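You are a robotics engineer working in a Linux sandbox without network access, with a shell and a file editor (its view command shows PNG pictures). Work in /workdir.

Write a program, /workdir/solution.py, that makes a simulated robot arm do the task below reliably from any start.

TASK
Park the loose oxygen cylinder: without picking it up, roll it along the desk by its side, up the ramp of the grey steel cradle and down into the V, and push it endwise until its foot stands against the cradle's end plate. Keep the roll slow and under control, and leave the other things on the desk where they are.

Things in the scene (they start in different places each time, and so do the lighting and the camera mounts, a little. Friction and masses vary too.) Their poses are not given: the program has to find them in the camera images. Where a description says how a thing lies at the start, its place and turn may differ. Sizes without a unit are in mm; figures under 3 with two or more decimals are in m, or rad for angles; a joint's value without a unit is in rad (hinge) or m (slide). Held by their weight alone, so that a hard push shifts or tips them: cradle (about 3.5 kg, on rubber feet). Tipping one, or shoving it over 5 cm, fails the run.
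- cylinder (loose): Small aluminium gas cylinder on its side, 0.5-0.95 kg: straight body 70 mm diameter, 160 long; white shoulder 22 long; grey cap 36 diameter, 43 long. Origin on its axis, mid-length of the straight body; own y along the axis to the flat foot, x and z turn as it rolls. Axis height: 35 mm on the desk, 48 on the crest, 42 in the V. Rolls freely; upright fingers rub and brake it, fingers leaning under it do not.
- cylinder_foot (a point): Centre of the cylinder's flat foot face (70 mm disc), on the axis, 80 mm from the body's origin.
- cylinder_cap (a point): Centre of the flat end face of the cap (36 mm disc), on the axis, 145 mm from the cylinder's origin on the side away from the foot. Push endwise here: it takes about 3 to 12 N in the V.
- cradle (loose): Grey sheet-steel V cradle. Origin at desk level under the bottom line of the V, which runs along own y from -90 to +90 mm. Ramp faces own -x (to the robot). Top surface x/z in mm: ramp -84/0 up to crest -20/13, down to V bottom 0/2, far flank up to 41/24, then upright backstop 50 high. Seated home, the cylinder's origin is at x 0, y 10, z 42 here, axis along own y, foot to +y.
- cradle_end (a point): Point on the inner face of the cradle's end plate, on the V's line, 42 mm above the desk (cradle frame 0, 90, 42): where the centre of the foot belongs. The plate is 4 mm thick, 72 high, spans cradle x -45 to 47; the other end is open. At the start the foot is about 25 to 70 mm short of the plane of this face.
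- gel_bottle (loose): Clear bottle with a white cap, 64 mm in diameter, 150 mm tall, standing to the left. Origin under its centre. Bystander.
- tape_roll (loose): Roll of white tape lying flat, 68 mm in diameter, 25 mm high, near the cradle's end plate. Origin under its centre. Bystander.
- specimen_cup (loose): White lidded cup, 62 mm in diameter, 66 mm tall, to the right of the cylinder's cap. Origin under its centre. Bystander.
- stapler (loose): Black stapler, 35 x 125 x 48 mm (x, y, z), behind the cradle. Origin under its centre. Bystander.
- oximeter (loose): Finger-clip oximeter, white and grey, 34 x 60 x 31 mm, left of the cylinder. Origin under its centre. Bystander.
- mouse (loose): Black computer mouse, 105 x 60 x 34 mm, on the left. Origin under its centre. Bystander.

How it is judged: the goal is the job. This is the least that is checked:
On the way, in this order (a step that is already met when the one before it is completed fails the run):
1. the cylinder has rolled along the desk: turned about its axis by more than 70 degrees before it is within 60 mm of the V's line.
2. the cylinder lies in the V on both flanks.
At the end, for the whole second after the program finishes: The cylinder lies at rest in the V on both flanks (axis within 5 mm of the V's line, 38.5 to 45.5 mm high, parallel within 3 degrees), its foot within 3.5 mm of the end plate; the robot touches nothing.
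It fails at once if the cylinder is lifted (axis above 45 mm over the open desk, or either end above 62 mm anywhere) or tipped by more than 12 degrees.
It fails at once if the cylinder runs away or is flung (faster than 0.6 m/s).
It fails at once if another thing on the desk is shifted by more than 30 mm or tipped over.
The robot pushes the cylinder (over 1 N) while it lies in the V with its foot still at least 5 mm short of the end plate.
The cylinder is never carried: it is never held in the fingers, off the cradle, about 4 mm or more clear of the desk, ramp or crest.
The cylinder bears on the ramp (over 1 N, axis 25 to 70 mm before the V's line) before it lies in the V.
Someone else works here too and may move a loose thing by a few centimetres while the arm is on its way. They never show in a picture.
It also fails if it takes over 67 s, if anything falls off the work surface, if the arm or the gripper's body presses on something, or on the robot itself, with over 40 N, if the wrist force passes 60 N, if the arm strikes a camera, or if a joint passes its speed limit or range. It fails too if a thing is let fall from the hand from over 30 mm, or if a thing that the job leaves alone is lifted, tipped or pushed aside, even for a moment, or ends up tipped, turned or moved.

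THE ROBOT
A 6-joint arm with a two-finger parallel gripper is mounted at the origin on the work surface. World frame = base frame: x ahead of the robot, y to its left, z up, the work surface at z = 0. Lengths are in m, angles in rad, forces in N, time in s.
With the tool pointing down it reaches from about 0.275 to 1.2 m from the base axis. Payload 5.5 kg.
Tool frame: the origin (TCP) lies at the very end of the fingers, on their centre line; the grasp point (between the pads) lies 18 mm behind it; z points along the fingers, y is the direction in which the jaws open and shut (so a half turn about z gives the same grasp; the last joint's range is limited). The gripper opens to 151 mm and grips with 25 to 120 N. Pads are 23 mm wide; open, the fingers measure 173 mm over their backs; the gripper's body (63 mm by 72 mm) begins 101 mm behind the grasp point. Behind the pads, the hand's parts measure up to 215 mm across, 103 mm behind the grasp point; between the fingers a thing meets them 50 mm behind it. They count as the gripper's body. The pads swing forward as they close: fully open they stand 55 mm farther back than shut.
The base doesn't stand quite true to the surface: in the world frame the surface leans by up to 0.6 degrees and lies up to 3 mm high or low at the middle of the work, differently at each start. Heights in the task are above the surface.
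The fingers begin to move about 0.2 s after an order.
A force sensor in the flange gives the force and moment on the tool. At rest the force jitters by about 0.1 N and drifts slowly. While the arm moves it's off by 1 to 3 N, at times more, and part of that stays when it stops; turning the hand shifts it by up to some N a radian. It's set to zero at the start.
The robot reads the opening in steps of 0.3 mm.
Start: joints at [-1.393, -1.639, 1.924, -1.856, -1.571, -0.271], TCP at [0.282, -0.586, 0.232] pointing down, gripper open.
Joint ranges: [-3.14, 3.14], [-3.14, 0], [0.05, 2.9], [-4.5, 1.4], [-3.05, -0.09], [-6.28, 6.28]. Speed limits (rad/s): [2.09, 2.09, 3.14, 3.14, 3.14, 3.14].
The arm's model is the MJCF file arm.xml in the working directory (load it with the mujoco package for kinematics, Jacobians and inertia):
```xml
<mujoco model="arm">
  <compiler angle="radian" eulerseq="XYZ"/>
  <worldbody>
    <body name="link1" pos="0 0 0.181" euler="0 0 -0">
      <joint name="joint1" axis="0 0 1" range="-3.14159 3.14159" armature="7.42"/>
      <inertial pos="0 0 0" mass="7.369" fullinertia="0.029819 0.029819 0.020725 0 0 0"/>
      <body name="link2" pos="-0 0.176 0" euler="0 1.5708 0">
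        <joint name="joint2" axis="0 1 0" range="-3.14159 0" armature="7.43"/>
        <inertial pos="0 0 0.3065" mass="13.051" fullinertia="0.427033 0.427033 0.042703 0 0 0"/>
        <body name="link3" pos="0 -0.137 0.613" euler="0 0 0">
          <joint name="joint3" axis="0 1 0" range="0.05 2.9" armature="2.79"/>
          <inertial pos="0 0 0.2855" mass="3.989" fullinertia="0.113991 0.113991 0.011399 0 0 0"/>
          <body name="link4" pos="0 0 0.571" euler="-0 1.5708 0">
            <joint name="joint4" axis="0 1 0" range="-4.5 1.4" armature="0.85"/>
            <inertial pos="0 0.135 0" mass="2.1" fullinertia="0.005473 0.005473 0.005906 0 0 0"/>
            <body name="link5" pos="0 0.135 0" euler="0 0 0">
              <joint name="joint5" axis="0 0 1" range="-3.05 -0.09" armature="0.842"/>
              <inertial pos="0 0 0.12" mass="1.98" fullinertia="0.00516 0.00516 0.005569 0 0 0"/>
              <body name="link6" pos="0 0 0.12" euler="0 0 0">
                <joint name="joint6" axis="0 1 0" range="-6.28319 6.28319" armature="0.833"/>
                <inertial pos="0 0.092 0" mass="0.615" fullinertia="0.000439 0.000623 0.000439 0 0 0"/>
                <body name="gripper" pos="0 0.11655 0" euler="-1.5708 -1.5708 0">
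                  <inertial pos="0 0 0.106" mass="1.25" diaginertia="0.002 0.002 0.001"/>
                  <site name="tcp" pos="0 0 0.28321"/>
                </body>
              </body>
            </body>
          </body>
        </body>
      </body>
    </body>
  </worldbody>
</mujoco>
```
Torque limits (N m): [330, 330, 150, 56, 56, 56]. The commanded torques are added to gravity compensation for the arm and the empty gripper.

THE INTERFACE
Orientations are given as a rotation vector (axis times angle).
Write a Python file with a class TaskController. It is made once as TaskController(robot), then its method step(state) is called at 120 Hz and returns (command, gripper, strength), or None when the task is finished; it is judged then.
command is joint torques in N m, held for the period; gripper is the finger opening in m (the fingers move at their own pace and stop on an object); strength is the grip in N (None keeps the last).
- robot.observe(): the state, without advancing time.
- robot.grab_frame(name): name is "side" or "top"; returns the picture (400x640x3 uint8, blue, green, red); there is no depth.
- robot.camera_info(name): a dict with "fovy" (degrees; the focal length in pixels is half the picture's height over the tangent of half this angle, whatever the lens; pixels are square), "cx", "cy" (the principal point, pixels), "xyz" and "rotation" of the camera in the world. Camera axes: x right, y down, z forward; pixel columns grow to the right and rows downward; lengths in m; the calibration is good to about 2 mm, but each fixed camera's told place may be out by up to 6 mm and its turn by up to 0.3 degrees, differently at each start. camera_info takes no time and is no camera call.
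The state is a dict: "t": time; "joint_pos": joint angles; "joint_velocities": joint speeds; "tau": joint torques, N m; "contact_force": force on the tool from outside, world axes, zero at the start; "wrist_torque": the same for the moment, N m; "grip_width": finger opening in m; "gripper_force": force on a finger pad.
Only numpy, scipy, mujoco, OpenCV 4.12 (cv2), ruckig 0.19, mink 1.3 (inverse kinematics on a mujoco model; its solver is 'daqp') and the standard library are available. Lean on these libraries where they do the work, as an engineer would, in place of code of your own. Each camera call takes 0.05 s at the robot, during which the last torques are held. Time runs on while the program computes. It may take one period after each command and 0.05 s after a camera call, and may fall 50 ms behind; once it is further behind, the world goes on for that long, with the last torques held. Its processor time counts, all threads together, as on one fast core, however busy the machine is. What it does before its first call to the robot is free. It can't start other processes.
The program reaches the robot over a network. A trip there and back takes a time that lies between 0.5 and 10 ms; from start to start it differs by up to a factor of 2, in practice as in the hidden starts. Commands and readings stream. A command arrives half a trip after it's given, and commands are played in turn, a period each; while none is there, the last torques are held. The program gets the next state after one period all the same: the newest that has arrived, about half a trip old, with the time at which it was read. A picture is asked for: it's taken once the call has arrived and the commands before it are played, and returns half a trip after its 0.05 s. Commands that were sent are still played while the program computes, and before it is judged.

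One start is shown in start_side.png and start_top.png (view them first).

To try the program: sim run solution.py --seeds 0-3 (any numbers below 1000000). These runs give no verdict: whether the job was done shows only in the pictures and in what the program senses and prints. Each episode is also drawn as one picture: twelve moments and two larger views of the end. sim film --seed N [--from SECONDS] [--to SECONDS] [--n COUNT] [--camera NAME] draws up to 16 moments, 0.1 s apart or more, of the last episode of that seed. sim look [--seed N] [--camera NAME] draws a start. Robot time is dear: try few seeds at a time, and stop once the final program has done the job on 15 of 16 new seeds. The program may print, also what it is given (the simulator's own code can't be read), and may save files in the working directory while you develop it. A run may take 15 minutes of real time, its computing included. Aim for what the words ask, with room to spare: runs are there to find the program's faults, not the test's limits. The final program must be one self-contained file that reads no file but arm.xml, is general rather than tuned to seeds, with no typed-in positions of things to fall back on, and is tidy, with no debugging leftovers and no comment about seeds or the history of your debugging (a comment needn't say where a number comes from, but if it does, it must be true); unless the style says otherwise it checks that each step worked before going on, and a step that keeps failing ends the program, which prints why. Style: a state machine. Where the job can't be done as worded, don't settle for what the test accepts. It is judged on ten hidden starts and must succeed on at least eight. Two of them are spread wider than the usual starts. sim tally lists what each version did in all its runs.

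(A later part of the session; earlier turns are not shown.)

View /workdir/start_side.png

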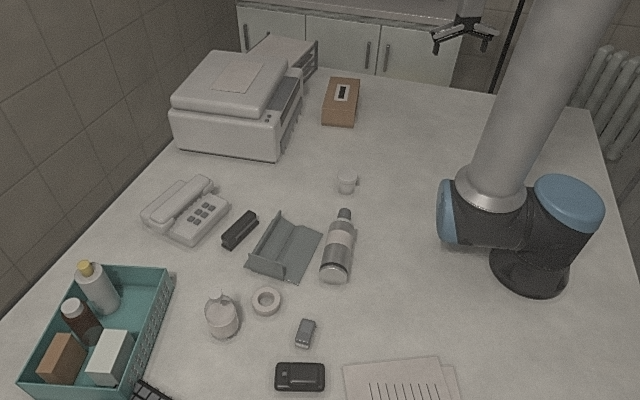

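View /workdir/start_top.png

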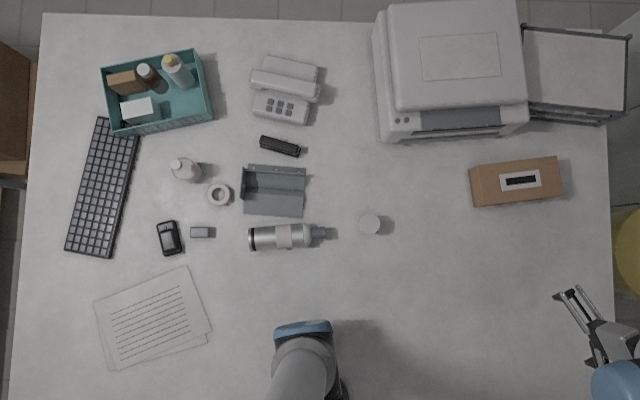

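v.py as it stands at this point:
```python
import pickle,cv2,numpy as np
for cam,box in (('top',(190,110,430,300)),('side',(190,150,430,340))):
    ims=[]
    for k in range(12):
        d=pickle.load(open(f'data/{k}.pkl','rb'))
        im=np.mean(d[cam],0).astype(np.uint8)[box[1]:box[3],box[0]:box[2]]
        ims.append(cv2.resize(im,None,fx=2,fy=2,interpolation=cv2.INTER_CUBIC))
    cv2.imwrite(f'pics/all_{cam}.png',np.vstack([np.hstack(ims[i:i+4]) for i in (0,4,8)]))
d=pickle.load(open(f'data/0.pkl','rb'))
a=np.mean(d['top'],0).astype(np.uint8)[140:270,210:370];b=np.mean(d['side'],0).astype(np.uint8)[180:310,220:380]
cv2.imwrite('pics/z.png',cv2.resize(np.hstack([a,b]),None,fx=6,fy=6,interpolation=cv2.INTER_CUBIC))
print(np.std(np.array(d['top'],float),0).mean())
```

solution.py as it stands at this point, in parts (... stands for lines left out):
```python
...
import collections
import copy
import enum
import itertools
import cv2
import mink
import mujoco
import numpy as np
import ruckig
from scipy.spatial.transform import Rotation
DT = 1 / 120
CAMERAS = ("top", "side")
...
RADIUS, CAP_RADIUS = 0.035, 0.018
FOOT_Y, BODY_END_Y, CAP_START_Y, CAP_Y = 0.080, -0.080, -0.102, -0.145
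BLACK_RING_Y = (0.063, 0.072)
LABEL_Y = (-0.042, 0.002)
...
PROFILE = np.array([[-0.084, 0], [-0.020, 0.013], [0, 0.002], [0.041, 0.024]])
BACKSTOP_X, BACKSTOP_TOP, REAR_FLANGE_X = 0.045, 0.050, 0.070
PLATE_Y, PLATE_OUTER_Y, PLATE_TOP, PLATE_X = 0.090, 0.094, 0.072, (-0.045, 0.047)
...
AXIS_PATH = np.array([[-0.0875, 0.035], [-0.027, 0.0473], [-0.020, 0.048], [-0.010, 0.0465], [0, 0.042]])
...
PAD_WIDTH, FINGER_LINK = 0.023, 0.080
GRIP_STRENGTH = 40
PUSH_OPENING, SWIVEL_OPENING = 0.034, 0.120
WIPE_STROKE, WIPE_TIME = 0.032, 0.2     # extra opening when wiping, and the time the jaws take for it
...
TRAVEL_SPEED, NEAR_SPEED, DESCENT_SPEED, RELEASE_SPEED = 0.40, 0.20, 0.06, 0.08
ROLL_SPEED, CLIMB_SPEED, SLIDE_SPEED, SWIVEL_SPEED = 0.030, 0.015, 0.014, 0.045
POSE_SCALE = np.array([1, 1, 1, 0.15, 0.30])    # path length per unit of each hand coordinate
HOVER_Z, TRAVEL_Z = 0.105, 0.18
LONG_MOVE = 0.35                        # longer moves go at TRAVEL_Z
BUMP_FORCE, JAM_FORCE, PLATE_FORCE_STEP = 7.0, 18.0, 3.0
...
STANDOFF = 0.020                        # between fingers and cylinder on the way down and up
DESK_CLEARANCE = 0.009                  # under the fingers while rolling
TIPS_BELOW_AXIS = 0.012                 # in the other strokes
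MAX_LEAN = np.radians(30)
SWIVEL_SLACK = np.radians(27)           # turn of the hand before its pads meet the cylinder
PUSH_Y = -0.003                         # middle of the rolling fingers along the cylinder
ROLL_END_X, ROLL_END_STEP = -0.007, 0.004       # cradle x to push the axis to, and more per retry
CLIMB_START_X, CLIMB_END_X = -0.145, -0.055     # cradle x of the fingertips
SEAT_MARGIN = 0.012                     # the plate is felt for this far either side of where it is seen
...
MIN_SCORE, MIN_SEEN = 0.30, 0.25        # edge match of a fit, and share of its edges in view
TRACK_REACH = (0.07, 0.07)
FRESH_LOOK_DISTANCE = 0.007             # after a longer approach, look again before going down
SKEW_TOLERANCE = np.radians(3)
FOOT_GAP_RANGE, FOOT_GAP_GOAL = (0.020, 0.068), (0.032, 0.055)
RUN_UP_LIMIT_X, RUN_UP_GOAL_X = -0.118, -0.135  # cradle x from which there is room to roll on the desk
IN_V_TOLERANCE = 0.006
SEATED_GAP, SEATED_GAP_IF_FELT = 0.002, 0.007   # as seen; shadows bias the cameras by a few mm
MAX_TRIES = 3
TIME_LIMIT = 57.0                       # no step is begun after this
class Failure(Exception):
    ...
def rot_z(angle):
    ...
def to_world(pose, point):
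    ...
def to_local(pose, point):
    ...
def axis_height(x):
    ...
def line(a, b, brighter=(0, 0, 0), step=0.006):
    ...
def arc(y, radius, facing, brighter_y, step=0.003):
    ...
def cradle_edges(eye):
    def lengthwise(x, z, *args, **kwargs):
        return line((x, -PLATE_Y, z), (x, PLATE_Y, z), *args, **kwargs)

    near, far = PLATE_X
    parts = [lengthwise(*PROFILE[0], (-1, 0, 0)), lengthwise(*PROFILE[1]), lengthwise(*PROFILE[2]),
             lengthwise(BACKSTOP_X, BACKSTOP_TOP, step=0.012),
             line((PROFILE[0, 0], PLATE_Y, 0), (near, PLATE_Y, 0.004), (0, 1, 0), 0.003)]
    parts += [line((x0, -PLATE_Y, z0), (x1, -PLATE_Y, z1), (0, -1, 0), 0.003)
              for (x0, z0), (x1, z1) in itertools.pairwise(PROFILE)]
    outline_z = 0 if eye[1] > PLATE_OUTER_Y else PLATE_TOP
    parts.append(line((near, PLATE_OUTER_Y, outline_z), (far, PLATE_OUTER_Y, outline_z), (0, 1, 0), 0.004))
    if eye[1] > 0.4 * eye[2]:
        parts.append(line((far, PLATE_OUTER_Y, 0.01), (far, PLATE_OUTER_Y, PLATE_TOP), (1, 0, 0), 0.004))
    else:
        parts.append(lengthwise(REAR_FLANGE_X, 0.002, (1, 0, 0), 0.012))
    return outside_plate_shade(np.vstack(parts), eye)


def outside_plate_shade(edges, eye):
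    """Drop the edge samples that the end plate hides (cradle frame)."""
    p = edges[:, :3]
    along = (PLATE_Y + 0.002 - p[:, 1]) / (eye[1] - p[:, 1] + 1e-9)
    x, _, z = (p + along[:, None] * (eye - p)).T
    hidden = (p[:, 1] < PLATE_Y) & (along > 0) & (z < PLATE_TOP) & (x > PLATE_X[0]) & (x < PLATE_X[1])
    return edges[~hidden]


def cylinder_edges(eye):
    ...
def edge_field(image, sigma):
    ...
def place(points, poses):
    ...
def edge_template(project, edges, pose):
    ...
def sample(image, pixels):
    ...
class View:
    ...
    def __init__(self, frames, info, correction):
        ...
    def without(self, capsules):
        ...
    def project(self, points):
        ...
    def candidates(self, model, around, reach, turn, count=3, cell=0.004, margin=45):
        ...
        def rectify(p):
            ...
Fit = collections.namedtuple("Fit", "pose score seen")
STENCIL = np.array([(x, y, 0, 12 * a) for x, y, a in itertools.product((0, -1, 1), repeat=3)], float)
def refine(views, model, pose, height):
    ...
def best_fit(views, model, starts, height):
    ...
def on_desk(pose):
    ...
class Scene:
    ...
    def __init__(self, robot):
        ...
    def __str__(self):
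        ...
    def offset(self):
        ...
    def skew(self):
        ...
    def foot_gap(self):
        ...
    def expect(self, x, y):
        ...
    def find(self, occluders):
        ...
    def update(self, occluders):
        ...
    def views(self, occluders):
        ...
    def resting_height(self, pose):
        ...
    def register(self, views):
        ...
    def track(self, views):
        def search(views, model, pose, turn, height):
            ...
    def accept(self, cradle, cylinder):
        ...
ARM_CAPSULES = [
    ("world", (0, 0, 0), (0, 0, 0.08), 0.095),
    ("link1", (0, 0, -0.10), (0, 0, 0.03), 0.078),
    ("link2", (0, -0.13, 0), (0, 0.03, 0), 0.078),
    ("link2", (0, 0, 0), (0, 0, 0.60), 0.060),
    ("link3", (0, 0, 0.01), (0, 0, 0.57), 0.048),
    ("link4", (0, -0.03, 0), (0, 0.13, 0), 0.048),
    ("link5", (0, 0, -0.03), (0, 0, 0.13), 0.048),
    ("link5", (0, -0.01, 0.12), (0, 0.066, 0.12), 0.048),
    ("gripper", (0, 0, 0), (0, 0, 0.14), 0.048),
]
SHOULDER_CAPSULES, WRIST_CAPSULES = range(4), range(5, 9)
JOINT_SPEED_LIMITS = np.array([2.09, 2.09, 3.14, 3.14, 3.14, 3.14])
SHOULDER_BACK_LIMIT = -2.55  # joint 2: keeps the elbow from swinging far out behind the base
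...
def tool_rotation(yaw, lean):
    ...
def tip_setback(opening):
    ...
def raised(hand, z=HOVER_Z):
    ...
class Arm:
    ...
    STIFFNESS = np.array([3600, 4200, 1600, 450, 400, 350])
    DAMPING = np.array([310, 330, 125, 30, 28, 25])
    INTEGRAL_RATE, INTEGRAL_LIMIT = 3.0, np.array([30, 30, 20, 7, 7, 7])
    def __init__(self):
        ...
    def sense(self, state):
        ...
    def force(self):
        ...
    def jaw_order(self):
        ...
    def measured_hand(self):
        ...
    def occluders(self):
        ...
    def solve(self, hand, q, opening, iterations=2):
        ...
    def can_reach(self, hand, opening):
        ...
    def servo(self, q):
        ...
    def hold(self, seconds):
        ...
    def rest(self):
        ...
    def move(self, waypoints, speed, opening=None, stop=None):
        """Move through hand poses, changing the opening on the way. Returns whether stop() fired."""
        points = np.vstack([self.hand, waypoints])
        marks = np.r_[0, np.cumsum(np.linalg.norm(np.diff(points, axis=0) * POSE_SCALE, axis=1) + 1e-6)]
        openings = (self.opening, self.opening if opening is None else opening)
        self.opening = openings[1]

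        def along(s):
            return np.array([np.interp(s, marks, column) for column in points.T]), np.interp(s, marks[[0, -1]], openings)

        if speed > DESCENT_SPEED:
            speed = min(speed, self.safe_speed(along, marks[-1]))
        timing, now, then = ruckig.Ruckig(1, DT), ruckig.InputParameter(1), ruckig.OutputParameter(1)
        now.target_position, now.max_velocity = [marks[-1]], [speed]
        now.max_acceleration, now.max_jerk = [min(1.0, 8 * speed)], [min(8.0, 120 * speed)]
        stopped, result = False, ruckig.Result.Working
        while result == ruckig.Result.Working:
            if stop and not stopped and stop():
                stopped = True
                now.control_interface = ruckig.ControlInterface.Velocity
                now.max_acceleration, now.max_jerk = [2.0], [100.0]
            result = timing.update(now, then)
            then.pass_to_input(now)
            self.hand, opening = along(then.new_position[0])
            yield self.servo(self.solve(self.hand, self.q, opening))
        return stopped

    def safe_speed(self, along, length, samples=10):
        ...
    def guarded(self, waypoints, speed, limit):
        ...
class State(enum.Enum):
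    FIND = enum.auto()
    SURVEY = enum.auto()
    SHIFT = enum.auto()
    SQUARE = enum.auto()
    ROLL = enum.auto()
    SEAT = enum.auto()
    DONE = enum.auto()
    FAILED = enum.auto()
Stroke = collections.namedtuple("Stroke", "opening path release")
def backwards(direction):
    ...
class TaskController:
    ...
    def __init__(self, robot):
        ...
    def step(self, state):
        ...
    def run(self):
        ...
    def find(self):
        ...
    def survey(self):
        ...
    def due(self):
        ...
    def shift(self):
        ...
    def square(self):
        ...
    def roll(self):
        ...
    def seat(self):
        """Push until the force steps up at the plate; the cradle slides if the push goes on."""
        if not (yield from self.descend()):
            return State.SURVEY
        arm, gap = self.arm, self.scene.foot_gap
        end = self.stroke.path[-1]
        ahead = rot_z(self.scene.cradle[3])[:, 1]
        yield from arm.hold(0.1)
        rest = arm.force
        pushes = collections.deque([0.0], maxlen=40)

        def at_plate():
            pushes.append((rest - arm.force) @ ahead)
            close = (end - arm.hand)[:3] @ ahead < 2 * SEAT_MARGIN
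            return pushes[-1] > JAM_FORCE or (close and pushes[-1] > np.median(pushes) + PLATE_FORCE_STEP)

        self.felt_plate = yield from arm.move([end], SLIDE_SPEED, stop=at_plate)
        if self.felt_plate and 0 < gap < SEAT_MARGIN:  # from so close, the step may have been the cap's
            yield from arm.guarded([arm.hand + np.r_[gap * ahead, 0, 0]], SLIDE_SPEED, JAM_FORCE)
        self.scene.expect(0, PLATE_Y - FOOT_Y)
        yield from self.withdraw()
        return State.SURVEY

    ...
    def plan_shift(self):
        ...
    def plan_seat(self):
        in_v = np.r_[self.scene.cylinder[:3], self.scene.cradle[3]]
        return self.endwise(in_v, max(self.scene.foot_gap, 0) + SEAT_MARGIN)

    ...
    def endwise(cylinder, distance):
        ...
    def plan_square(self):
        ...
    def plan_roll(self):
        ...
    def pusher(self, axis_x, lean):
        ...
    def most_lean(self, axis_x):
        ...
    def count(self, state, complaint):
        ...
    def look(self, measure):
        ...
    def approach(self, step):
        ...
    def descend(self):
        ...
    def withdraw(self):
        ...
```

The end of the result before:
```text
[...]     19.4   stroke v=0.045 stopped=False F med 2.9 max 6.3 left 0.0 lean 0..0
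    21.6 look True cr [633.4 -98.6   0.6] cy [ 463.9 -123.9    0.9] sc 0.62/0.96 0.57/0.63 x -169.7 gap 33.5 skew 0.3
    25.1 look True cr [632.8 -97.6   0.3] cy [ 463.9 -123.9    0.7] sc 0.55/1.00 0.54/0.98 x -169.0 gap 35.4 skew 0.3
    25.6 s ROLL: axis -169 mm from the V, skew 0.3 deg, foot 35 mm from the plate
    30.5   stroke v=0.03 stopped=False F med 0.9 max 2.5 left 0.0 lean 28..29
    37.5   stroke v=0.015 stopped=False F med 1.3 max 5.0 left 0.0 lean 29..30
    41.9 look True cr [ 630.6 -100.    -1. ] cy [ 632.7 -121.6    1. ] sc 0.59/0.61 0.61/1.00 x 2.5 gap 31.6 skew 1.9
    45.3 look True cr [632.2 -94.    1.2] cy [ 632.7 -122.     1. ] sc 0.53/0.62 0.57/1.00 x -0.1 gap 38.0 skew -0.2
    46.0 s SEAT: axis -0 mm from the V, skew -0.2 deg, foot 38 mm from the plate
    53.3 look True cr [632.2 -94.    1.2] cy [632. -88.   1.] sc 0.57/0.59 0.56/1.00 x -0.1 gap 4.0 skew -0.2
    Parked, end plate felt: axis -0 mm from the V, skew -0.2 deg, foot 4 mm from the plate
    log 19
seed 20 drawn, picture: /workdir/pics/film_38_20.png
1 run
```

```bash
cd /workdir; python - <<'E'
s=open('solution.py').read()
def rep(a,b):
    global s
    assert s.count(a)==1,a
    s=s.replace(a,b)
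rep('''        in_v = np.r_[self.scene.cylinder[:3], self.scene.cradle[3]]
        return self.endwise(in_v, max''','''        return self.endwise(self.scene.cylinder, max''')
rep("ahead = rot_z(self.scene.cradle[3])[:, 1]","ahead = rot_z(self.scene.cylinder[3])[:, 1]")
rep("outside_plate_shade(np","not_behind_plate(np");rep("def outside_plate_shade","def not_behind_plate")
rep('''        def along(s):
            return np.array([np.interp(s, marks, column) for column in points.T]), np.interp(s, marks[[0, -1]], openings)
''','''        def along(s):
            hand = np.array([np.interp(s, marks, column) for column in points.T])
            return hand, np.interp(s, marks[[0, -1]], openings)
''')
rep('''    if eye[1] > 0.4 * eye[2]:
''','''    if eye[1] > 0.4 * eye[2]:  # seen from beyond the end plate rather than from above
''')
rep('''        """Move through hand poses, changing the opening on the way. Returns whether stop() fired."""''','''        """Move through hand poses, changing the opening on the way. Returns whether stop() fired.

        Moves faster than DESCENT_SPEED are slowed to what the joints allow.
        """''')
open('solution.py','w').write(s)
E
awk 'length>120' solution.py; sed -n '1,80p;/^class State/,$p' solution.py; sim run solution.py --seeds 100-107
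```

```text
"""Roll the oxygen cylinder up the cradle's ramp into the V and seat it against the end plate.

A state machine drives the job. SURVEY measures both objects with the two cameras and picks
the step that is due; each step ends in SURVEY again, which so checks that the step worked:

    FIND -> SURVEY -> SHIFT   slide it endwise if it would miss the cradle or hit the plate
                   -> SQUARE  swivel it parallel to the V between two open fingers
                   -> ROLL    roll it over the crest with two fingers leaning under it
                   -> SEAT    push on the cap until the foot meets the plate
                   -> DONE / FAILED

The cylinder is never gripped. Units are m, rad, N and s. An object's pose is (x, y, z, yaw).
"""
import collections
import copy
import enum
import itertools

import cv2
import mink
import mujoco
import numpy as np
import ruckig
from scipy.spatial.transform import Rotation

DT = 1 / 120
CAMERAS = ("top", "side")

# Cylinder, along its own y axis.
RADIUS, CAP_RADIUS = 0.035, 0.018
FOOT_Y, BODY_END_Y, CAP_START_Y, CAP_Y = 0.080, -0.080, -0.102, -0.145
BLACK_RING_Y = (0.063, 0.072)
LABEL_Y = (-0.042, 0.002)

# Cradle, in its own frame.
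PROFILE = np.array([[-0.084, 0], [-0.020, 0.013], [0, 0.002], [0.041, 0.024]])
BACKSTOP_X, BACKSTOP_TOP, REAR_FLANGE_X = 0.045, 0.050, 0.070
PLATE_Y, PLATE_OUTER_Y, PLATE_TOP, PLATE_X = 0.090, 0.094, 0.072, (-0.045, 0.047)
# Height of the cylinder's axis against cradle x: desk, ramp, crest, V.
AXIS_PATH = np.array([[-0.0875, 0.035], [-0.027, 0.0473], [-0.020, 0.048], [-0.010, 0.0465], [0, 0.042]])

# Gripper.
PAD_WIDTH, FINGER_LINK = 0.023, 0.080
GRIP_STRENGTH = 40
PUSH_OPENING, SWIVEL_OPENING = 0.034, 0.120
WIPE_STROKE, WIPE_TIME = 0.032, 0.2     # extra opening when wiping, and the time the jaws take for it

# Motion.
TRAVEL_SPEED, NEAR_SPEED, DESCENT_SPEED, RELEASE_SPEED = 0.40, 0.20, 0.06, 0.08
ROLL_SPEED, CLIMB_SPEED, SLIDE_SPEED, SWIVEL_SPEED = 0.030, 0.015, 0.014, 0.045
POSE_SCALE = np.array([1, 1, 1, 0.15, 0.30])    # path length per unit of each hand coordinate
HOVER_Z, TRAVEL_Z = 0.105, 0.18
LONG_MOVE = 0.35                        # longer moves go at TRAVEL_Z
BUMP_FORCE, JAM_FORCE, PLATE_FORCE_STEP = 7.0, 18.0, 3.0

# Strokes.
STANDOFF = 0.020                        # between fingers and cylinder on the way down and up
DESK_CLEARANCE = 0.009                  # under the fingers while rolling
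TIPS_BELOW_AXIS = 0.012                 # in the other strokes
MAX_LEAN = np.radians(30)
SWIVEL_SLACK = np.radians(27)           # turn of the hand before its pads meet the cylinder
PUSH_Y = -0.003                         # middle of the rolling fingers along the cylinder
ROLL_END_X, ROLL_END_STEP = -0.007, 0.004       # cradle x to push the axis to, and more per retry
CLIMB_START_X, CLIMB_END_X = -0.145, -0.055     # cradle x of the fingertips
SEAT_MARGIN = 0.012                     # the plate is felt for this far either side of where it is seen

# Decisions.
MIN_SCORE, MIN_SEEN = 0.30, 0.25        # edge match of a fit, and share of its edges in view
TRACK_REACH = (0.07, 0.07)
FRESH_LOOK_DISTANCE = 0.007             # after a longer approach, look again before going down
SKEW_TOLERANCE = np.radians(3)
FOOT_GAP_RANGE, FOOT_GAP_GOAL = (0.020, 0.068), (0.032, 0.055)
RUN_UP_LIMIT_X, RUN_UP_GOAL_X = -0.118, -0.135  # cradle x from which there is room to roll on the desk
IN_V_TOLERANCE = 0.006
SEATED_GAP, SEATED_GAP_IF_FELT = 0.002, 0.007   # as seen; shadows bias the cameras by a few mm
MAX_TRIES = 3
TIME_LIMIT = 57.0                       # no step is begun after this


class Failure(Exception):
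class State(enum.Enum):
    FIND = enum.auto()
    SURVEY = enum.auto()
    SHIFT = enum.auto()
    SQUARE = enum.auto()
    ROLL = enum.auto()
    SEAT = enum.auto()
    DONE = enum.auto()
    FAILED = enum.auto()


# A step's finger opening, its hand poses from where the fingers come down to the stroke's end,
# and the change of pose that then frees the fingers.
Stroke = collections.namedtuple("Stroke", "opening path release")


def backwards(direction):
    return np.r_[-STANDOFF * direction, 0, 0]


class TaskController:
    """Each state is a generator that yields joint torques and returns the next state."""

    def __init__(self, robot):
        cv2.setNumThreads(1)
        self.arm = Arm()
        self.scene = Scene(robot)
        self.tries = collections.Counter()
        self.stroke = None
        self.felt_plate = False
        self.handlers = {State.FIND: self.find, State.SURVEY: self.survey, State.SHIFT: self.shift,
                         State.SQUARE: self.square, State.ROLL: self.roll, State.SEAT: self.seat}
        self.planners = {State.SHIFT: self.plan_shift, State.SQUARE: self.plan_square,
                         State.ROLL: self.plan_roll, State.SEAT: self.plan_seat}
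        self.machine = self.run()

    def step(self, state):
        self.arm.sense(state)
        torques = next(self.machine, None)
        return None if torques is None else (torques, self.arm.jaw_order, GRIP_STRENGTH)

    def run(self):
        state = State.FIND
        while state in self.handlers:
            try:
                state = yield from self.handlers[state]()
            except Failure as why:
                print(f"Stopped in {state.name}: {why}.")
                state = State.FAILED
        if state is State.DONE:
            print(f"Parked, end plate {'felt' if self.felt_plate else 'seen'}: {self.scene}")
        yield from self.arm.hold(0.2)

    # States that look.

    def find(self):
        """Search the desk from the start pose, where the arm hides nothing."""
        self.count(State.FIND, "cradle and cylinder cannot be made out in the pictures")
        if np.linalg.norm(self.arm.hand[:3] - self.arm.home[:3]) > FRESH_LOOK_DISTANCE:
            yield from self.arm.move([raised(self.arm.hand, TRAVEL_Z)], NEAR_SPEED)
            yield from self.arm.move([self.arm.home], TRAVEL_SPEED)
        if not (yield from self.look(self.scene.find)):
            return State.FIND
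        if self.due() is State.DONE:
            return State.DONE
        yield from self.approach(self.due())
        return State.SURVEY

    def survey(self):
        """Look, and start the step that is due only if the hand is already over its start."""
        if not (yield from self.look(self.scene.update)):
            return State.FIND
        step = self.due()
        if step is State.DONE:
            return step
        if self.arm.state["t"] > TIME_LIMIT:
            raise Failure(f"no time is left for {step.name}")
        if (yield from self.approach(step)) > FRESH_LOOK_DISTANCE:
            return State.SURVEY
        self.count(step, f"{step.name} did not work in {MAX_TRIES} tries")
        print(f"{self.arm.state['t']:4.1f} s {step.name}: {self.scene}")
        return step

    def due(self):
        """The step that the scene calls for."""
        scene = self.scene
        x, skewed = scene.offset[0], abs(scene.skew) > SKEW_TOLERANCE
        if abs(x) < IN_V_TOLERANCE and not skewed:
            seated = scene.foot_gap < (SEATED_GAP_IF_FELT if self.felt_plate else SEATED_GAP)
            return State.DONE if seated else State.SEAT
        if x > IN_V_TOLERANCE + 0.01:
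            raise Failure("the cylinder lies beyond the V")
        if x < AXIS_PATH[0, 0]:
            if not FOOT_GAP_RANGE[0] < scene.foot_gap < FOOT_GAP_RANGE[1]:
                return State.SHIFT
            if skewed or x > RUN_UP_LIMIT_X:
                return State.SQUARE
        return State.ROLL

    # States that touch the cylinder.

    def shift(self):
        if (yield from self.descend()):
            yield from self.arm.guarded(self.stroke.path[1:], SLIDE_SPEED, JAM_FORCE)
            yield from self.withdraw()
        return State.SURVEY

    def square(self):
        if (yield from self.descend()):
            yield from self.arm.guarded(self.stroke.path[1:], SWIVEL_SPEED, JAM_FORCE)
            yield from self.arm.hold(0.15)
            yield from self.withdraw()
        return State.SURVEY

    def roll(self):
        """Roll over the desk and, more slowly, up the ramp, with the jaws wiping.

        The pads grip better than the ramp, so under load they would hold the cylinder and
        skid it. Working the jaws slides the two pads along its axis in opposite directions:
        these forces cancel, and little friction is left to brake the roll.
        """
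        if not (yield from self.descend()):
            return State.SURVEY
        arm, cradle, path = self.arm, self.scene.cradle, self.stroke.path
        xs = to_local(cradle, path[:, :3])[:, 0]
        climb = max(1, np.searchsorted(xs, CLIMB_START_X))
        arm.wiping = True
        jammed = ((yield from arm.guarded(path[:climb], ROLL_SPEED, JAM_FORCE))
                  or (yield from arm.guarded(path[climb:], CLIMB_SPEED, JAM_FORCE)))
        arm.wiping = False
        reached = to_local(cradle, arm.hand[:3])[0]
        if jammed and reached < CLIMB_END_X:  # let it back down the ramp
            yield from arm.move(path[:max(1, np.searchsorted(xs, reached))][::-1], ROLL_SPEED)
        else:
            self.scene.expect(0, self.scene.offset[1])
        yield from self.withdraw()
        return State.SURVEY

    def seat(self):
        """Push until the force steps up at the plate; the cradle slides if the push goes on."""
        if not (yield from self.descend()):
            return State.SURVEY
        arm, gap = self.arm, self.scene.foot_gap
        end = self.stroke.path[-1]
        ahead = rot_z(self.scene.cylinder[3])[:, 1]
        yield from arm.hold(0.1)
        rest = arm.force
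        pushes = collections.deque([0.0], maxlen=40)

        def at_plate():
            pushes.append((rest - arm.force) @ ahead)
            close = (end - arm.hand)[:3] @ ahead < 2 * SEAT_MARGIN
            return pushes[-1] > JAM_FORCE or (close and pushes[-1] > np.median(pushes) + PLATE_FORCE_STEP)

        self.felt_plate = yield from arm.move([end], SLIDE_SPEED, stop=at_plate)
        if self.felt_plate and 0 < gap < SEAT_MARGIN:  # from so close, the step may have been the cap's
            yield from arm.guarded([arm.hand + np.r_[gap * ahead, 0, 0]], SLIDE_SPEED, JAM_FORCE)
        self.scene.expect(0, PLATE_Y - FOOT_Y)
        yield from self.withdraw()
        return State.SURVEY

    # Strokes.

    def plan_shift(self):
        gap = self.scene.foot_gap
        return self.endwise(self.scene.cylinder, gap - np.clip(gap, *FOOT_GAP_GOAL))

    def plan_seat(self):
        return self.endwise(self.scene.cylinder, max(self.scene.foot_gap, 0) + SEAT_MARGIN)

    @staticmethod
    def endwise(cylinder, distance):
        """Shut fingers push on the cap (distance > 0) or on the foot."""
        sense = np.sign(distance)
        touch = (CAP_Y if sense > 0 else FOOT_Y) - sense * PAD_WIDTH / 2
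        path = [np.r_[to_world(cylinder, (0, y, -TIPS_BELOW_AXIS)), cylinder[3] - np.pi / 2, 0]
                for y in (touch - sense * STANDOFF, touch + distance)]
        return Stroke(0.0, np.array(path), backwards(sense * rot_z(cylinder[3])[:, 1]))

    def plan_square(self):
        """Open fingers astride the body turn until opposite pad edges swivel it like a spanner.

        They also draw it back if it lies too near the ramp.
        """
        scene = self.scene
        sense = np.copysign(1, -scene.skew)
        play = np.arccos(2 * RADIUS / np.hypot(SWIVEL_OPENING, PAD_WIDTH)) - np.arctan2(PAD_WIDTH, SWIVEL_OPENING)
        x, y, z = scene.offset - (0, 0, TIPS_BELOW_AXIS)
        across = scene.cradle[3] - np.pi / 2 + sense * play
        path = [np.r_[to_world(scene.cradle, (x, y, z)), across + scene.skew - sense * SWIVEL_SLACK, 0],
                np.r_[to_world(scene.cradle, (min(x, RUN_UP_GOAL_X), y, z)), across, 0]]
        return Stroke(SWIVEL_OPENING, np.array(path), np.array([0, 0, 0, -sense * SWIVEL_SLACK, 0]))

    def plan_roll(self):
        """Two fingers skim desk and ramp, leaning under the cylinder as far as the arm allows."""
        start = self.scene.offset[0] - STANDOFF - 0.4 * FOOT_Y * abs(self.scene.skew)
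        end = ROLL_END_X + ROLL_END_STEP * self.tries[State.ROLL]
        xs = np.linspace(start, end, 25)
        leans = np.linspace(self.most_lean(start), self.most_lean(end), len(xs))
        path = [self.pusher(x, lean) for x, lean in zip(xs, leans)]
        return Stroke(PUSH_OPENING, np.array(path), backwards(rot_z(self.scene.cradle[3])[:, 0]))

    def pusher(self, axis_x, lean):
        """The hand pose that touches the cylinder when its axis is at this cradle x."""
        c, s = np.cos(lean), np.sin(lean)
        x = axis_x - RADIUS
        for _ in range(2):
            z = np.interp(x, *PROFILE[:2].T) + DESK_CLEARANCE + s * PAD_WIDTH / 2
            x = axis_x - (RADIUS + PAD_WIDTH / 2 - s * (axis_height(axis_x) - z)) / c
        cradle = self.scene.cradle
        return np.r_[to_world(cradle, (x, self.scene.offset[1] + PUSH_Y, z)), cradle[3], lean]

    def most_lean(self, axis_x):
        for lean in np.arange(MAX_LEAN, 0, -np.radians(2)):
            hand = self.pusher(axis_x, lean)
            if all(self.arm.can_reach(pose, PUSH_OPENING) for pose in (hand, raised(hand))):
                return lean
        return 0.0

    # Shared pieces.

    def count(self, state, complaint):
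        self.tries[state] += 1
        if self.tries[state] > MAX_TRIES:
            raise Failure(complaint)

    def look(self, measure):
        yield from self.arm.rest()
        return measure(self.arm.occluders())

    def approach(self, step):
        """Plan the step and hover over its start. Returns how far the hand went."""
        self.stroke = opening, path, _ = self.planners[step]()
        if not all(self.arm.can_reach(hand, opening) for hand in (path[0], path[-1])):
            raise Failure(f"the arm cannot reach the cylinder for {step.name}")
        hover = raised(path[0])
        distance = np.linalg.norm(hover[:3] - self.arm.hand[:3])
        if distance > LONG_MOVE:
            yield from self.arm.move([raised(hover, TRAVEL_Z)], TRAVEL_SPEED, opening)
        yield from self.arm.move([hover], NEAR_SPEED, opening)
        for _ in range(round(2.0 / DT)):
            if abs(self.arm.state["grip_width"] - opening) < 0.002:
                return distance
            yield from self.arm.hold(DT)
        raise Failure("the fingers do not reach their opening")

    def descend(self):
        """Lower the fingers to the stroke's start; go back up if they meet something."""
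        bumped = yield from self.arm.guarded(self.stroke.path[:1], DESCENT_SPEED, BUMP_FORCE)
        if bumped:
            yield from self.arm.move([raised(self.arm.hand)], NEAR_SPEED)
        return not bumped

    def withdraw(self):
        yield from self.arm.move([self.arm.hand + self.stroke.release], RELEASE_SPEED)
        yield from self.arm.move([raised(self.arm.hand)], NEAR_SPEED)
seed 100: ran (39.83 s, 1.78 s of it while the program computed)
  peaks (forces smoothed over 0.04 s; joint_speed as a share of its limit): {'wrist_N': 4.33, 'joint_speed': 0.47}
  printed:
     4.7 s SQUARE: axis -146 mm from the V, skew 14.9 deg, foot 44 mm from the plate
    14.7 s ROLL: axis -144 mm from the V, skew 1.1 deg, foot 41 mm from the plate
    30.2 s SEAT: axis 1 mm from the V, skew 0.8 deg, foot 39 mm from the plate
    Parked, end plate felt: axis 1 mm from the V, skew 0.6 deg, foot 1 mm from the plate
seed 101: ran (39.41 s, 2.27 s of it while the program computed)
  peaks (forces smoothed over 0.04 s; joint_speed as a share of its limit): {'wrist_N': 6.39, 'joint_speed': 0.48}
  printed:
     4.9 s SQUARE: axis -168 mm from the V, skew -4.4 deg, foot 26 mm from the plate
    14.1 s ROLL: axis -166 mm from the V, skew 0.4 deg, foot 29 mm from the plate
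    30.4 s SEAT: axis 3 mm from the V, skew 1.7 deg, foot 30 mm from the plate
    Parked, end plate felt: axis -0 mm from the V, skew 1.8 deg, foot 2 mm from the plate
seed 102: ran (31.64 s, 1.5 s of it while the program computed)
  peaks (forces smoothed over 0.04 s; joint_speed as a share of its limit): {'wrist_N': 6.33, 'joint_speed': 0.49}
  printed:
     5.2 s ROLL: axis -153 mm from the V, skew 2.2 deg, foot 48 mm from the plate
    21.6 s SEAT: axis 3 mm from the V, skew 1.2 deg, foot 47 mm from the plate
    Parked, end plate felt: axis 1 mm from the V, skew 0.7 deg, foot 3 mm from the plate
seed 103: ran (39.98 s, 2.22 s of it while the program computed)
  peaks (forces smoothed over 0.04 s; joint_speed as a share of its limit): {'wrist_N': 4.75, 'joint_speed': 0.5}
  printed:
     4.4 s SQUARE: axis -149 mm from the V, skew 6.8 deg, foot 63 mm from the plate
    14.3 s ROLL: axis -148 mm from the V, skew -0.4 deg, foot 61 mm from the plate
    30.3 s SEAT: axis 1 mm from the V, skew -0.4 deg, foot 55 mm from the plate
    Parked, end plate felt: axis 1 mm from the V, skew -0.4 deg, foot 3 mm from the plate
seed 104: ran (32.83 s, 2.02 s of it while the program computed)
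  peaks (forces smoothed over 0.04 s; joint_speed as a share of its limit): {'wrist_N': 7.15, 'joint_speed': 0.47}
  printed:
     7.2 s ROLL: axis -163 mm from the V, skew -2.9 deg, foot 38 mm from the plate
    24.2 s SEAT: axis 2 mm from the V, skew 0.3 deg, foot 32 mm from the plate
    Parked, end plate felt: axis 2 mm from the V, skew -0.1 deg, foot 3 mm from the plate
seed 105: ran (32.41 s, 1.43 s of it while the program computed)
  peaks (forces smoothed over 0.04 s; joint_speed as a share of its limit): {'wrist_N': 4.95, 'joint_speed': 0.49}
  printed:
     5.2 s ROLL: axis -162 mm from the V, skew 1.9 deg, foot 58 mm from the plate
    22.2 s SEAT: axis 2 mm from the V, skew 0.7 deg, foot 53 mm from the plate
    Parked, end plate felt: axis 1 mm from the V, skew 0.2 deg, foot 2 mm from the plate
seed 106: ran (39.3 s, 1.77 s of it while the program computed)
  peaks (forces smoothed over 0.04 s; joint_speed as a share of its limit): {'wrist_N': 6.02, 'joint_speed': 0.5}
  printed:
     4.3 s SQUARE: axis -146 mm from the V, skew 14.1 deg, foot 32 mm from the plate
    14.8 s ROLL: axis -146 mm from the V, skew -0.3 deg, foot 28 mm from the plate
    30.6 s SEAT: axis 3 mm from the V, skew -0.2 deg, foot 27 mm from the plate
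    Parked, end plate felt: axis 4 mm from the V, skew -0.3 deg, foot 2 mm from the plate
seed 107: ran (42.38 s, 1.97 s of it while the program computed)
  peaks (forces smoothed over 0.04 s; joint_speed as a share of its limit): {'wrist_N': 5.0, 'joint_speed': 0.51}
  printed:
     4.4 s SQUARE: axis -162 mm from the V, skew 15.6 deg, foot 63 mm from the plate
    15.0 s ROLL: axis -161 mm from the V, skew 0.3 deg, foot 60 mm from the plate
    31.5 s SEAT: axis 2 mm from the V, skew -0.2 deg, foot 59 mm from the plate
    Parked, end plate felt: axis 2 mm from the V, skew -0.2 deg, foot 1 mm from the plate
seed 100 drawn, picture: /workdir/pics/film_46_100.png
seed 101 drawn, picture: /workdir/pics/film_46_101.png
seed 102 drawn, picture: /workdir/pics/film_46_102.png
seed 103 drawn, picture: /workdir/pics/film_46_103.png
seed 104 drawn, picture: /workdir/pics/film_46_104.png
seed 105 drawn, picture: /workdir/pics/film_46_105.png
seed 106 drawn, picture: /workdir/pics/film_46_106.png
seed 107 drawn, picture: /workdir/pics/film_46_107.png
8 run
```

```bash
cd /workdir; cat > mg.py <<'E'
import cv2,sys,numpy as np
rows=[]
for f in sys.argv[1:]:
    im=cv2.imread(f);a=im[:225,:300];b=im[450:675,900:1200]
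    g=lambda x:cv2.GaussianBlur(cv2.cvtColor(x,6),(0,0),.6)
    d=cv2.merge([g(b),g(b),g(a)])[50:225,70:220]
    d=cv2.resize(d,(343,400),interpolation=cv2.INTER_CUBIC)
    top=cv2.resize(im[795:975,200:470],(600,400),interpolation=cv2.INTER_CUBIC)
    t=cv2.convertScaleAbs(np.hstack([d,top]),alpha=1.35);cv2.putText(t,f[-7:-4],(5,25),0,.8,(0,255,255),2);rows.append(t)
cv2.imwrite('pics/z.png',np.vstack([np.hstack(rows[i:i+2]) for i in range(0,len(rows),2)]))
E
python mg.py pics/film_46_10*.png; sim film --seed 104 --from 0 --to 8 --n 12 --camera top
```

View /workdir/pics/z.png

View /workdir/pics/part_2_104.png

```text
picture: /workdir/pics/part_2_104.png
```

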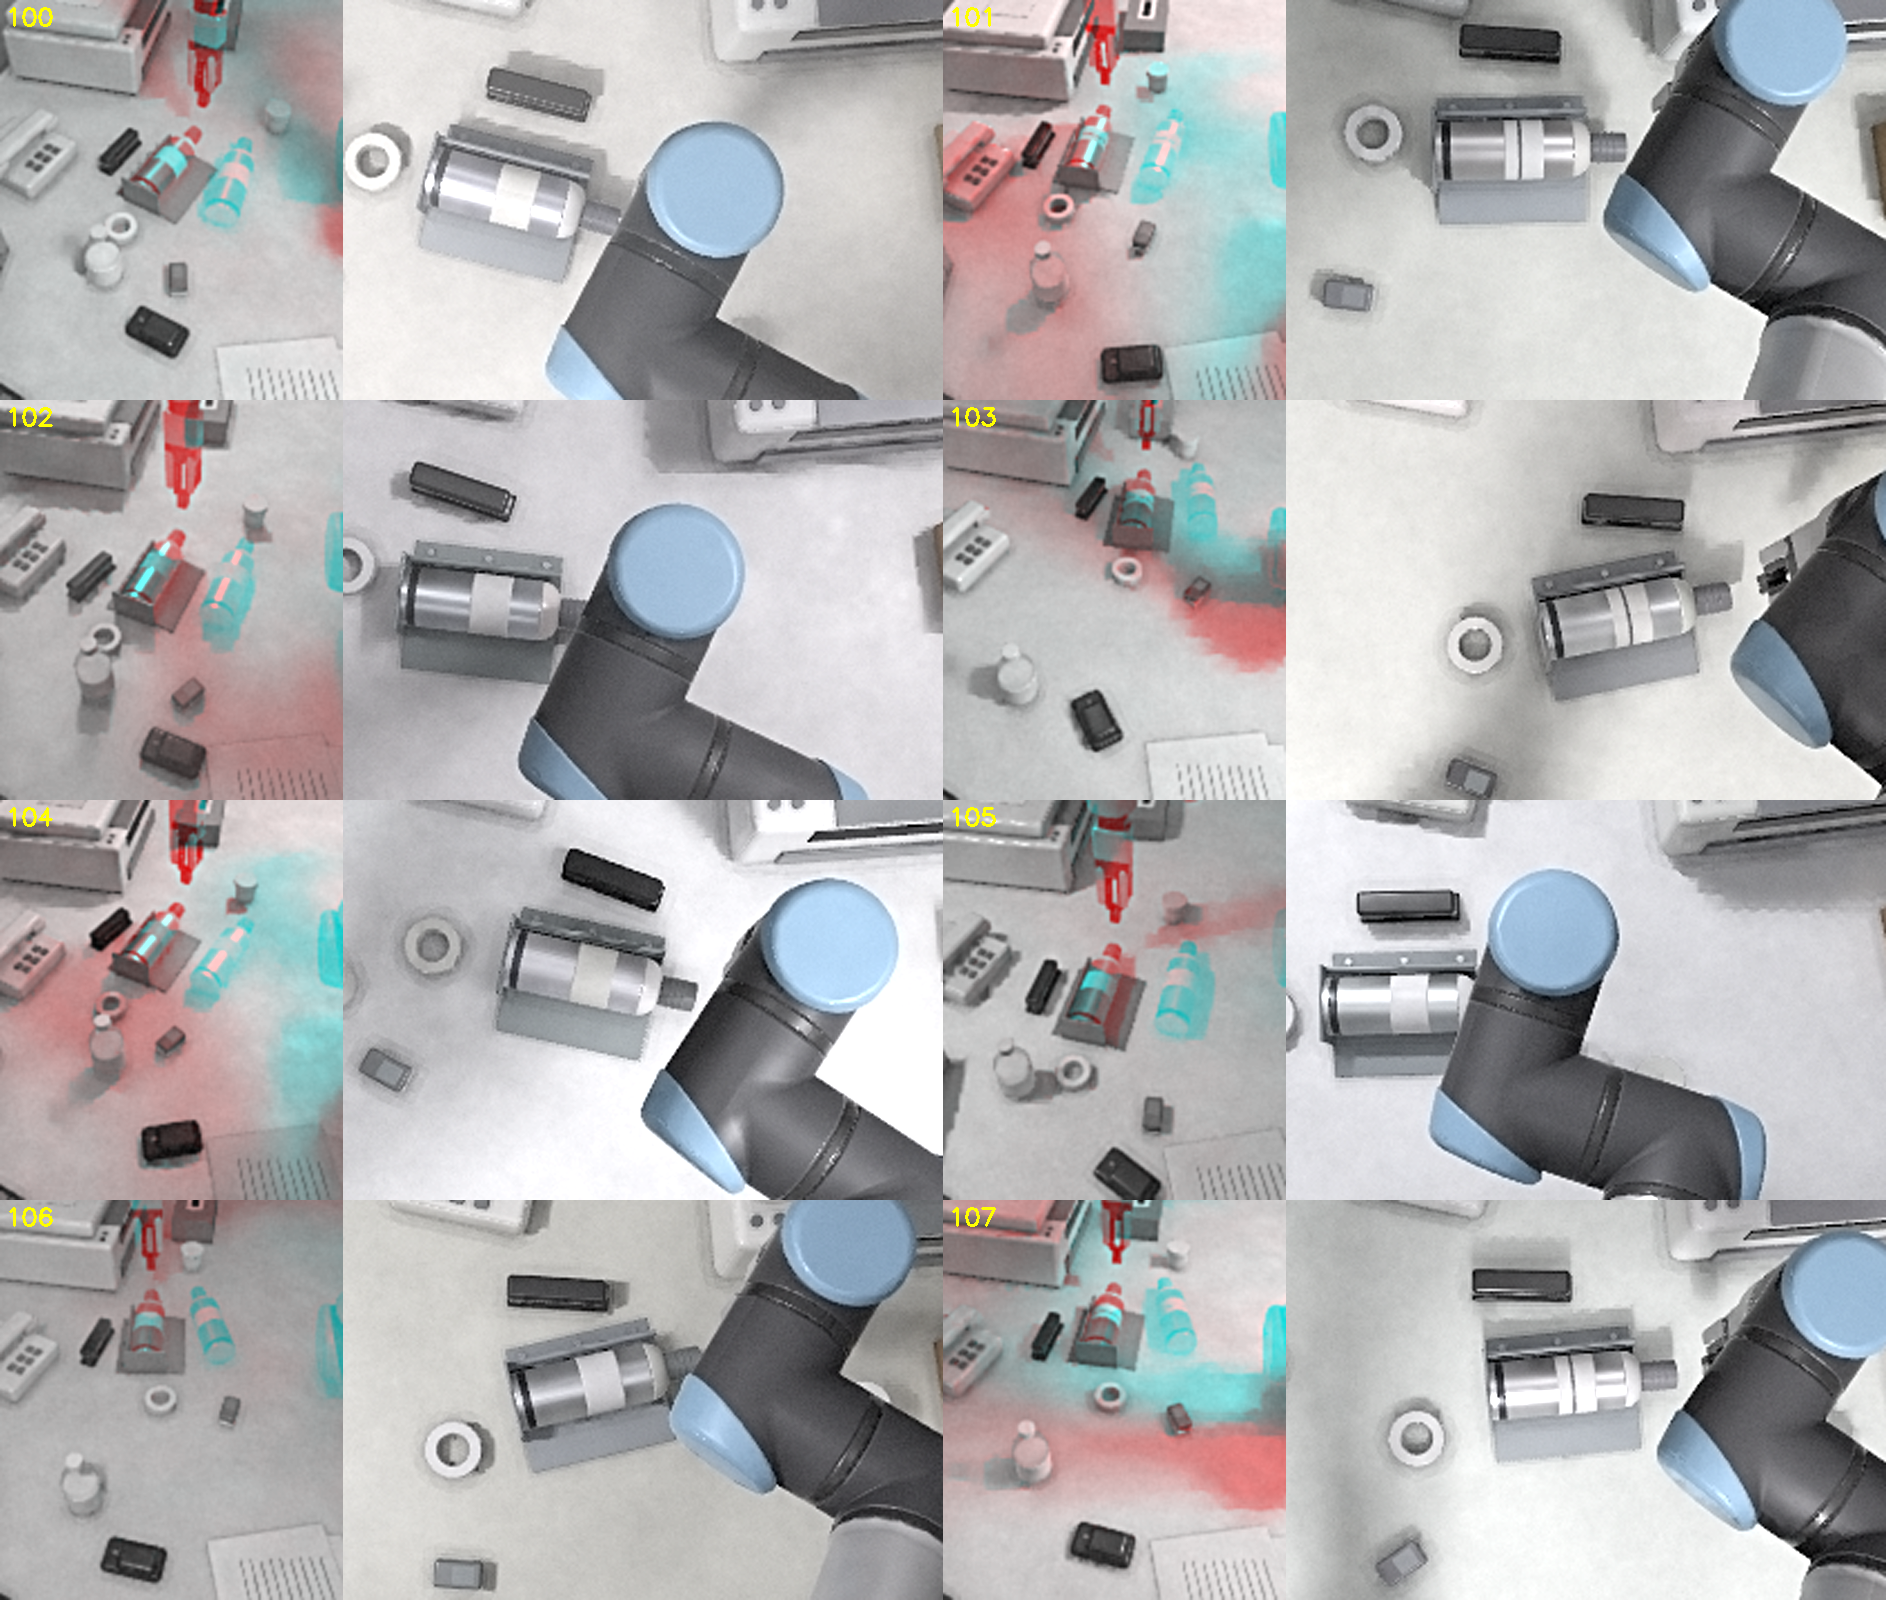

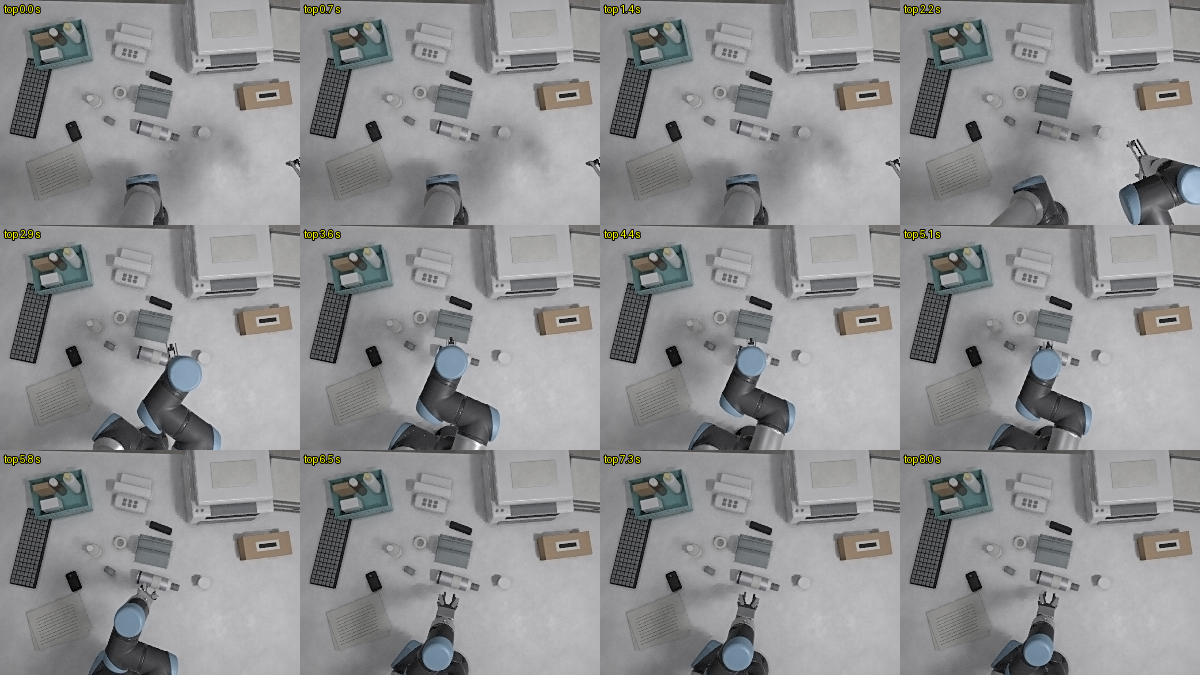

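```bash
cd /workdir; python - <<'E'
s=open('solution.py').read()
def rep(a,b):
    global s
    assert s.count(a)==1,a
    s=s.replace(a,b)
rep('''        """The step that the scene calls for."""''','''        """The step that the scene calls for. A borderline reading does not undo the approached one."""''')
rep("< IN_V_TOLERANCE and not skewed:","< IN_V_TOLERANCE and not skewed and self.approached is not State.ROLL:")
rep('''            if not FOOT_GAP_RANGE[0] < scene.foot_gap < FOOT_GAP_RANGE[1]:
''','''            low, high = FOOT_GAP_GOAL if self.approached is State.SHIFT else FOOT_GAP_RANGE
            if not low <= scene.foot_gap <= high:
''')
rep("if skewed or x > RUN_UP_LIMIT_X:","if skewed or x > RUN_UP_LIMIT_X or self.approached is State.SQUARE:")
rep("        self.stroke = None\n","        self.approached = self.stroke = None\n")
rep("        self.stroke = opening, path, _","        self.approached = step\n        self.stroke = opening, path, _")
rep('''{self.scene}")
        return step
''','''{self.scene}")
        self.approached = None
        return step
''')
rep("self.scene.offset[0] - STANDOFF - 0.4 * FOOT_Y * abs(self.scene.skew)","self.scene.offset[0] - STANDOFF - PUSH_OPENING * abs(self.scene.skew)")
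open('solution.py','w').write(s)
E
sim run solution.py --seeds 200-207 | grep -v drawn
```

```text
seed 200: ran (39.79 s, 2.09 s of it while the program computed)
  peaks (forces smoothed over 0.04 s; joint_speed as a share of its limit): {'wrist_N': 4.25, 'joint_speed': 0.47}
  printed:
     4.7 s SQUARE: axis -160 mm from the V, skew -4.4 deg, foot 44 mm from the plate
    13.7 s ROLL: axis -162 mm from the V, skew -0.1 deg, foot 43 mm from the plate
    30.5 s SEAT: axis 1 mm from the V, skew 0.4 deg, foot 39 mm from the plate
    Parked, end plate felt: axis 2 mm from the V, skew -0.3 deg, foot 3 mm from the plate
seed 201: ran (29.92 s, 1.48 s of it while the program computed)
  peaks (forces smoothed over 0.04 s; joint_speed as a share of its limit): {'wrist_N': 4.68, 'joint_speed': 0.35}
  printed:
     4.5 s ROLL: axis -154 mm from the V, skew 2.1 deg, foot 46 mm from the plate
    20.7 s SEAT: axis 2 mm from the V, skew 0.5 deg, foot 43 mm from the plate
    Parked, end plate felt: axis 2 mm from the V, skew 0.7 deg, foot 3 mm from the plate
seed 202: ran (40.52 s, 2.05 s of it while the program computed)
  peaks (forces smoothed over 0.04 s; joint_speed as a share of its limit): {'wrist_N': 5.27, 'joint_speed': 0.5}
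  printed:
     4.6 s SQUARE: axis -167 mm from the V, skew 11.6 deg, foot 47 mm from the plate
    14.8 s ROLL: axis -165 mm from the V, skew 0.5 deg, foot 46 mm from the plate
    31.3 s SEAT: axis 0 mm from the V, skew 1.1 deg, foot 40 mm from the plate
    Parked, end plate felt: axis -1 mm from the V, skew 0.9 deg, foot 2 mm from the plate
seed 203: ran (41.19 s, 1.97 s of it while the program computed)
  peaks (forces smoothed over 0.04 s; joint_speed as a share of its limit): {'wrist_N': 5.71, 'joint_speed': 0.48}
  printed:
     4.7 s SQUARE: axis -164 mm from the V, skew -7.3 deg, foot 58 mm from the plate
    13.9 s ROLL: axis -165 mm from the V, skew -0.1 deg, foot 58 mm from the plate
    31.0 s SEAT: axis 1 mm from the V, skew 0.1 deg, foot 55 mm from the plate
    Parked, end plate felt: axis 2 mm from the V, skew -0.6 deg, foot 3 mm from the plate
seed 204: ran (41.69 s, 2.13 s of it while the program computed)
  peaks (forces smoothed over 0.04 s; joint_speed as a share of its limit): {'wrist_N': 5.71, 'joint_speed': 0.48}
  printed:
     4.3 s SQUARE: axis -174 mm from the V, skew -8.0 deg, foot 56 mm from the plate
    13.7 s ROLL: axis -172 mm from the V, skew 0.3 deg, foot 57 mm from the plate
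    31.0 s SEAT: axis 2 mm from the V, skew 0.0 deg, foot 55 mm from the plate
    Parked, end plate felt: axis 1 mm from the V, skew 0.2 deg, foot 1 mm from the plate
seed 205: ran (40.39 s, 1.74 s of it while the program computed)
  peaks (forces smoothed over 0.04 s; joint_speed as a share of its limit): {'wrist_N': 4.4, 'joint_speed': 0.48}
  printed:
     4.3 s SQUARE: axis -162 mm from the V, skew -13.7 deg, foot 62 mm from the plate
    13.8 s ROLL: axis -160 mm from the V, skew -0.2 deg, foot 60 mm from the plate
    30.3 s SEAT: axis 2 mm from the V, skew -0.2 deg, foot 55 mm from the plate
    Parked, end plate felt: axis 2 mm from the V, skew -0.4 deg, foot 2 mm from the plate
seed 206: ran (42.08 s, 1.86 s of it while the program computed)
  peaks (forces smoothed over 0.04 s; joint_speed as a share of its limit): {'wrist_N': 5.47, 'joint_speed': 0.5}
  printed:
     4.2 s SQUARE: axis -149 mm from the V, skew 12.5 deg, foot 63 mm from the plate
    14.7 s ROLL: axis -150 mm from the V, skew 0.6 deg, foot 63 mm from the plate
    31.3 s SEAT: axis 1 mm from the V, skew -0.1 deg, foot 59 mm from the plate
    Parked, end plate felt: axis 1 mm from the V, skew 0.1 deg, foot 1 mm from the plate
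seed 207: ran (39.29 s, 2.24 s of it while the program computed)
  peaks (forces smoothed over 0.04 s; joint_speed as a share of its limit): {'wrist_N': 3.9, 'joint_speed': 0.48}
  printed:
     4.8 s SQUARE: axis -150 mm from the V, skew -7.2 deg, foot 49 mm from the plate
    14.2 s ROLL: axis -148 mm from the V, skew -0.4 deg, foot 48 mm from the plate
    30.3 s SEAT: axis 2 mm from the V, skew 0.3 deg, foot 38 mm from the plate
    Parked, end plate felt: axis 2 mm from the V, skew -0.4 deg, foot 3 mm from the plate
8 run
```

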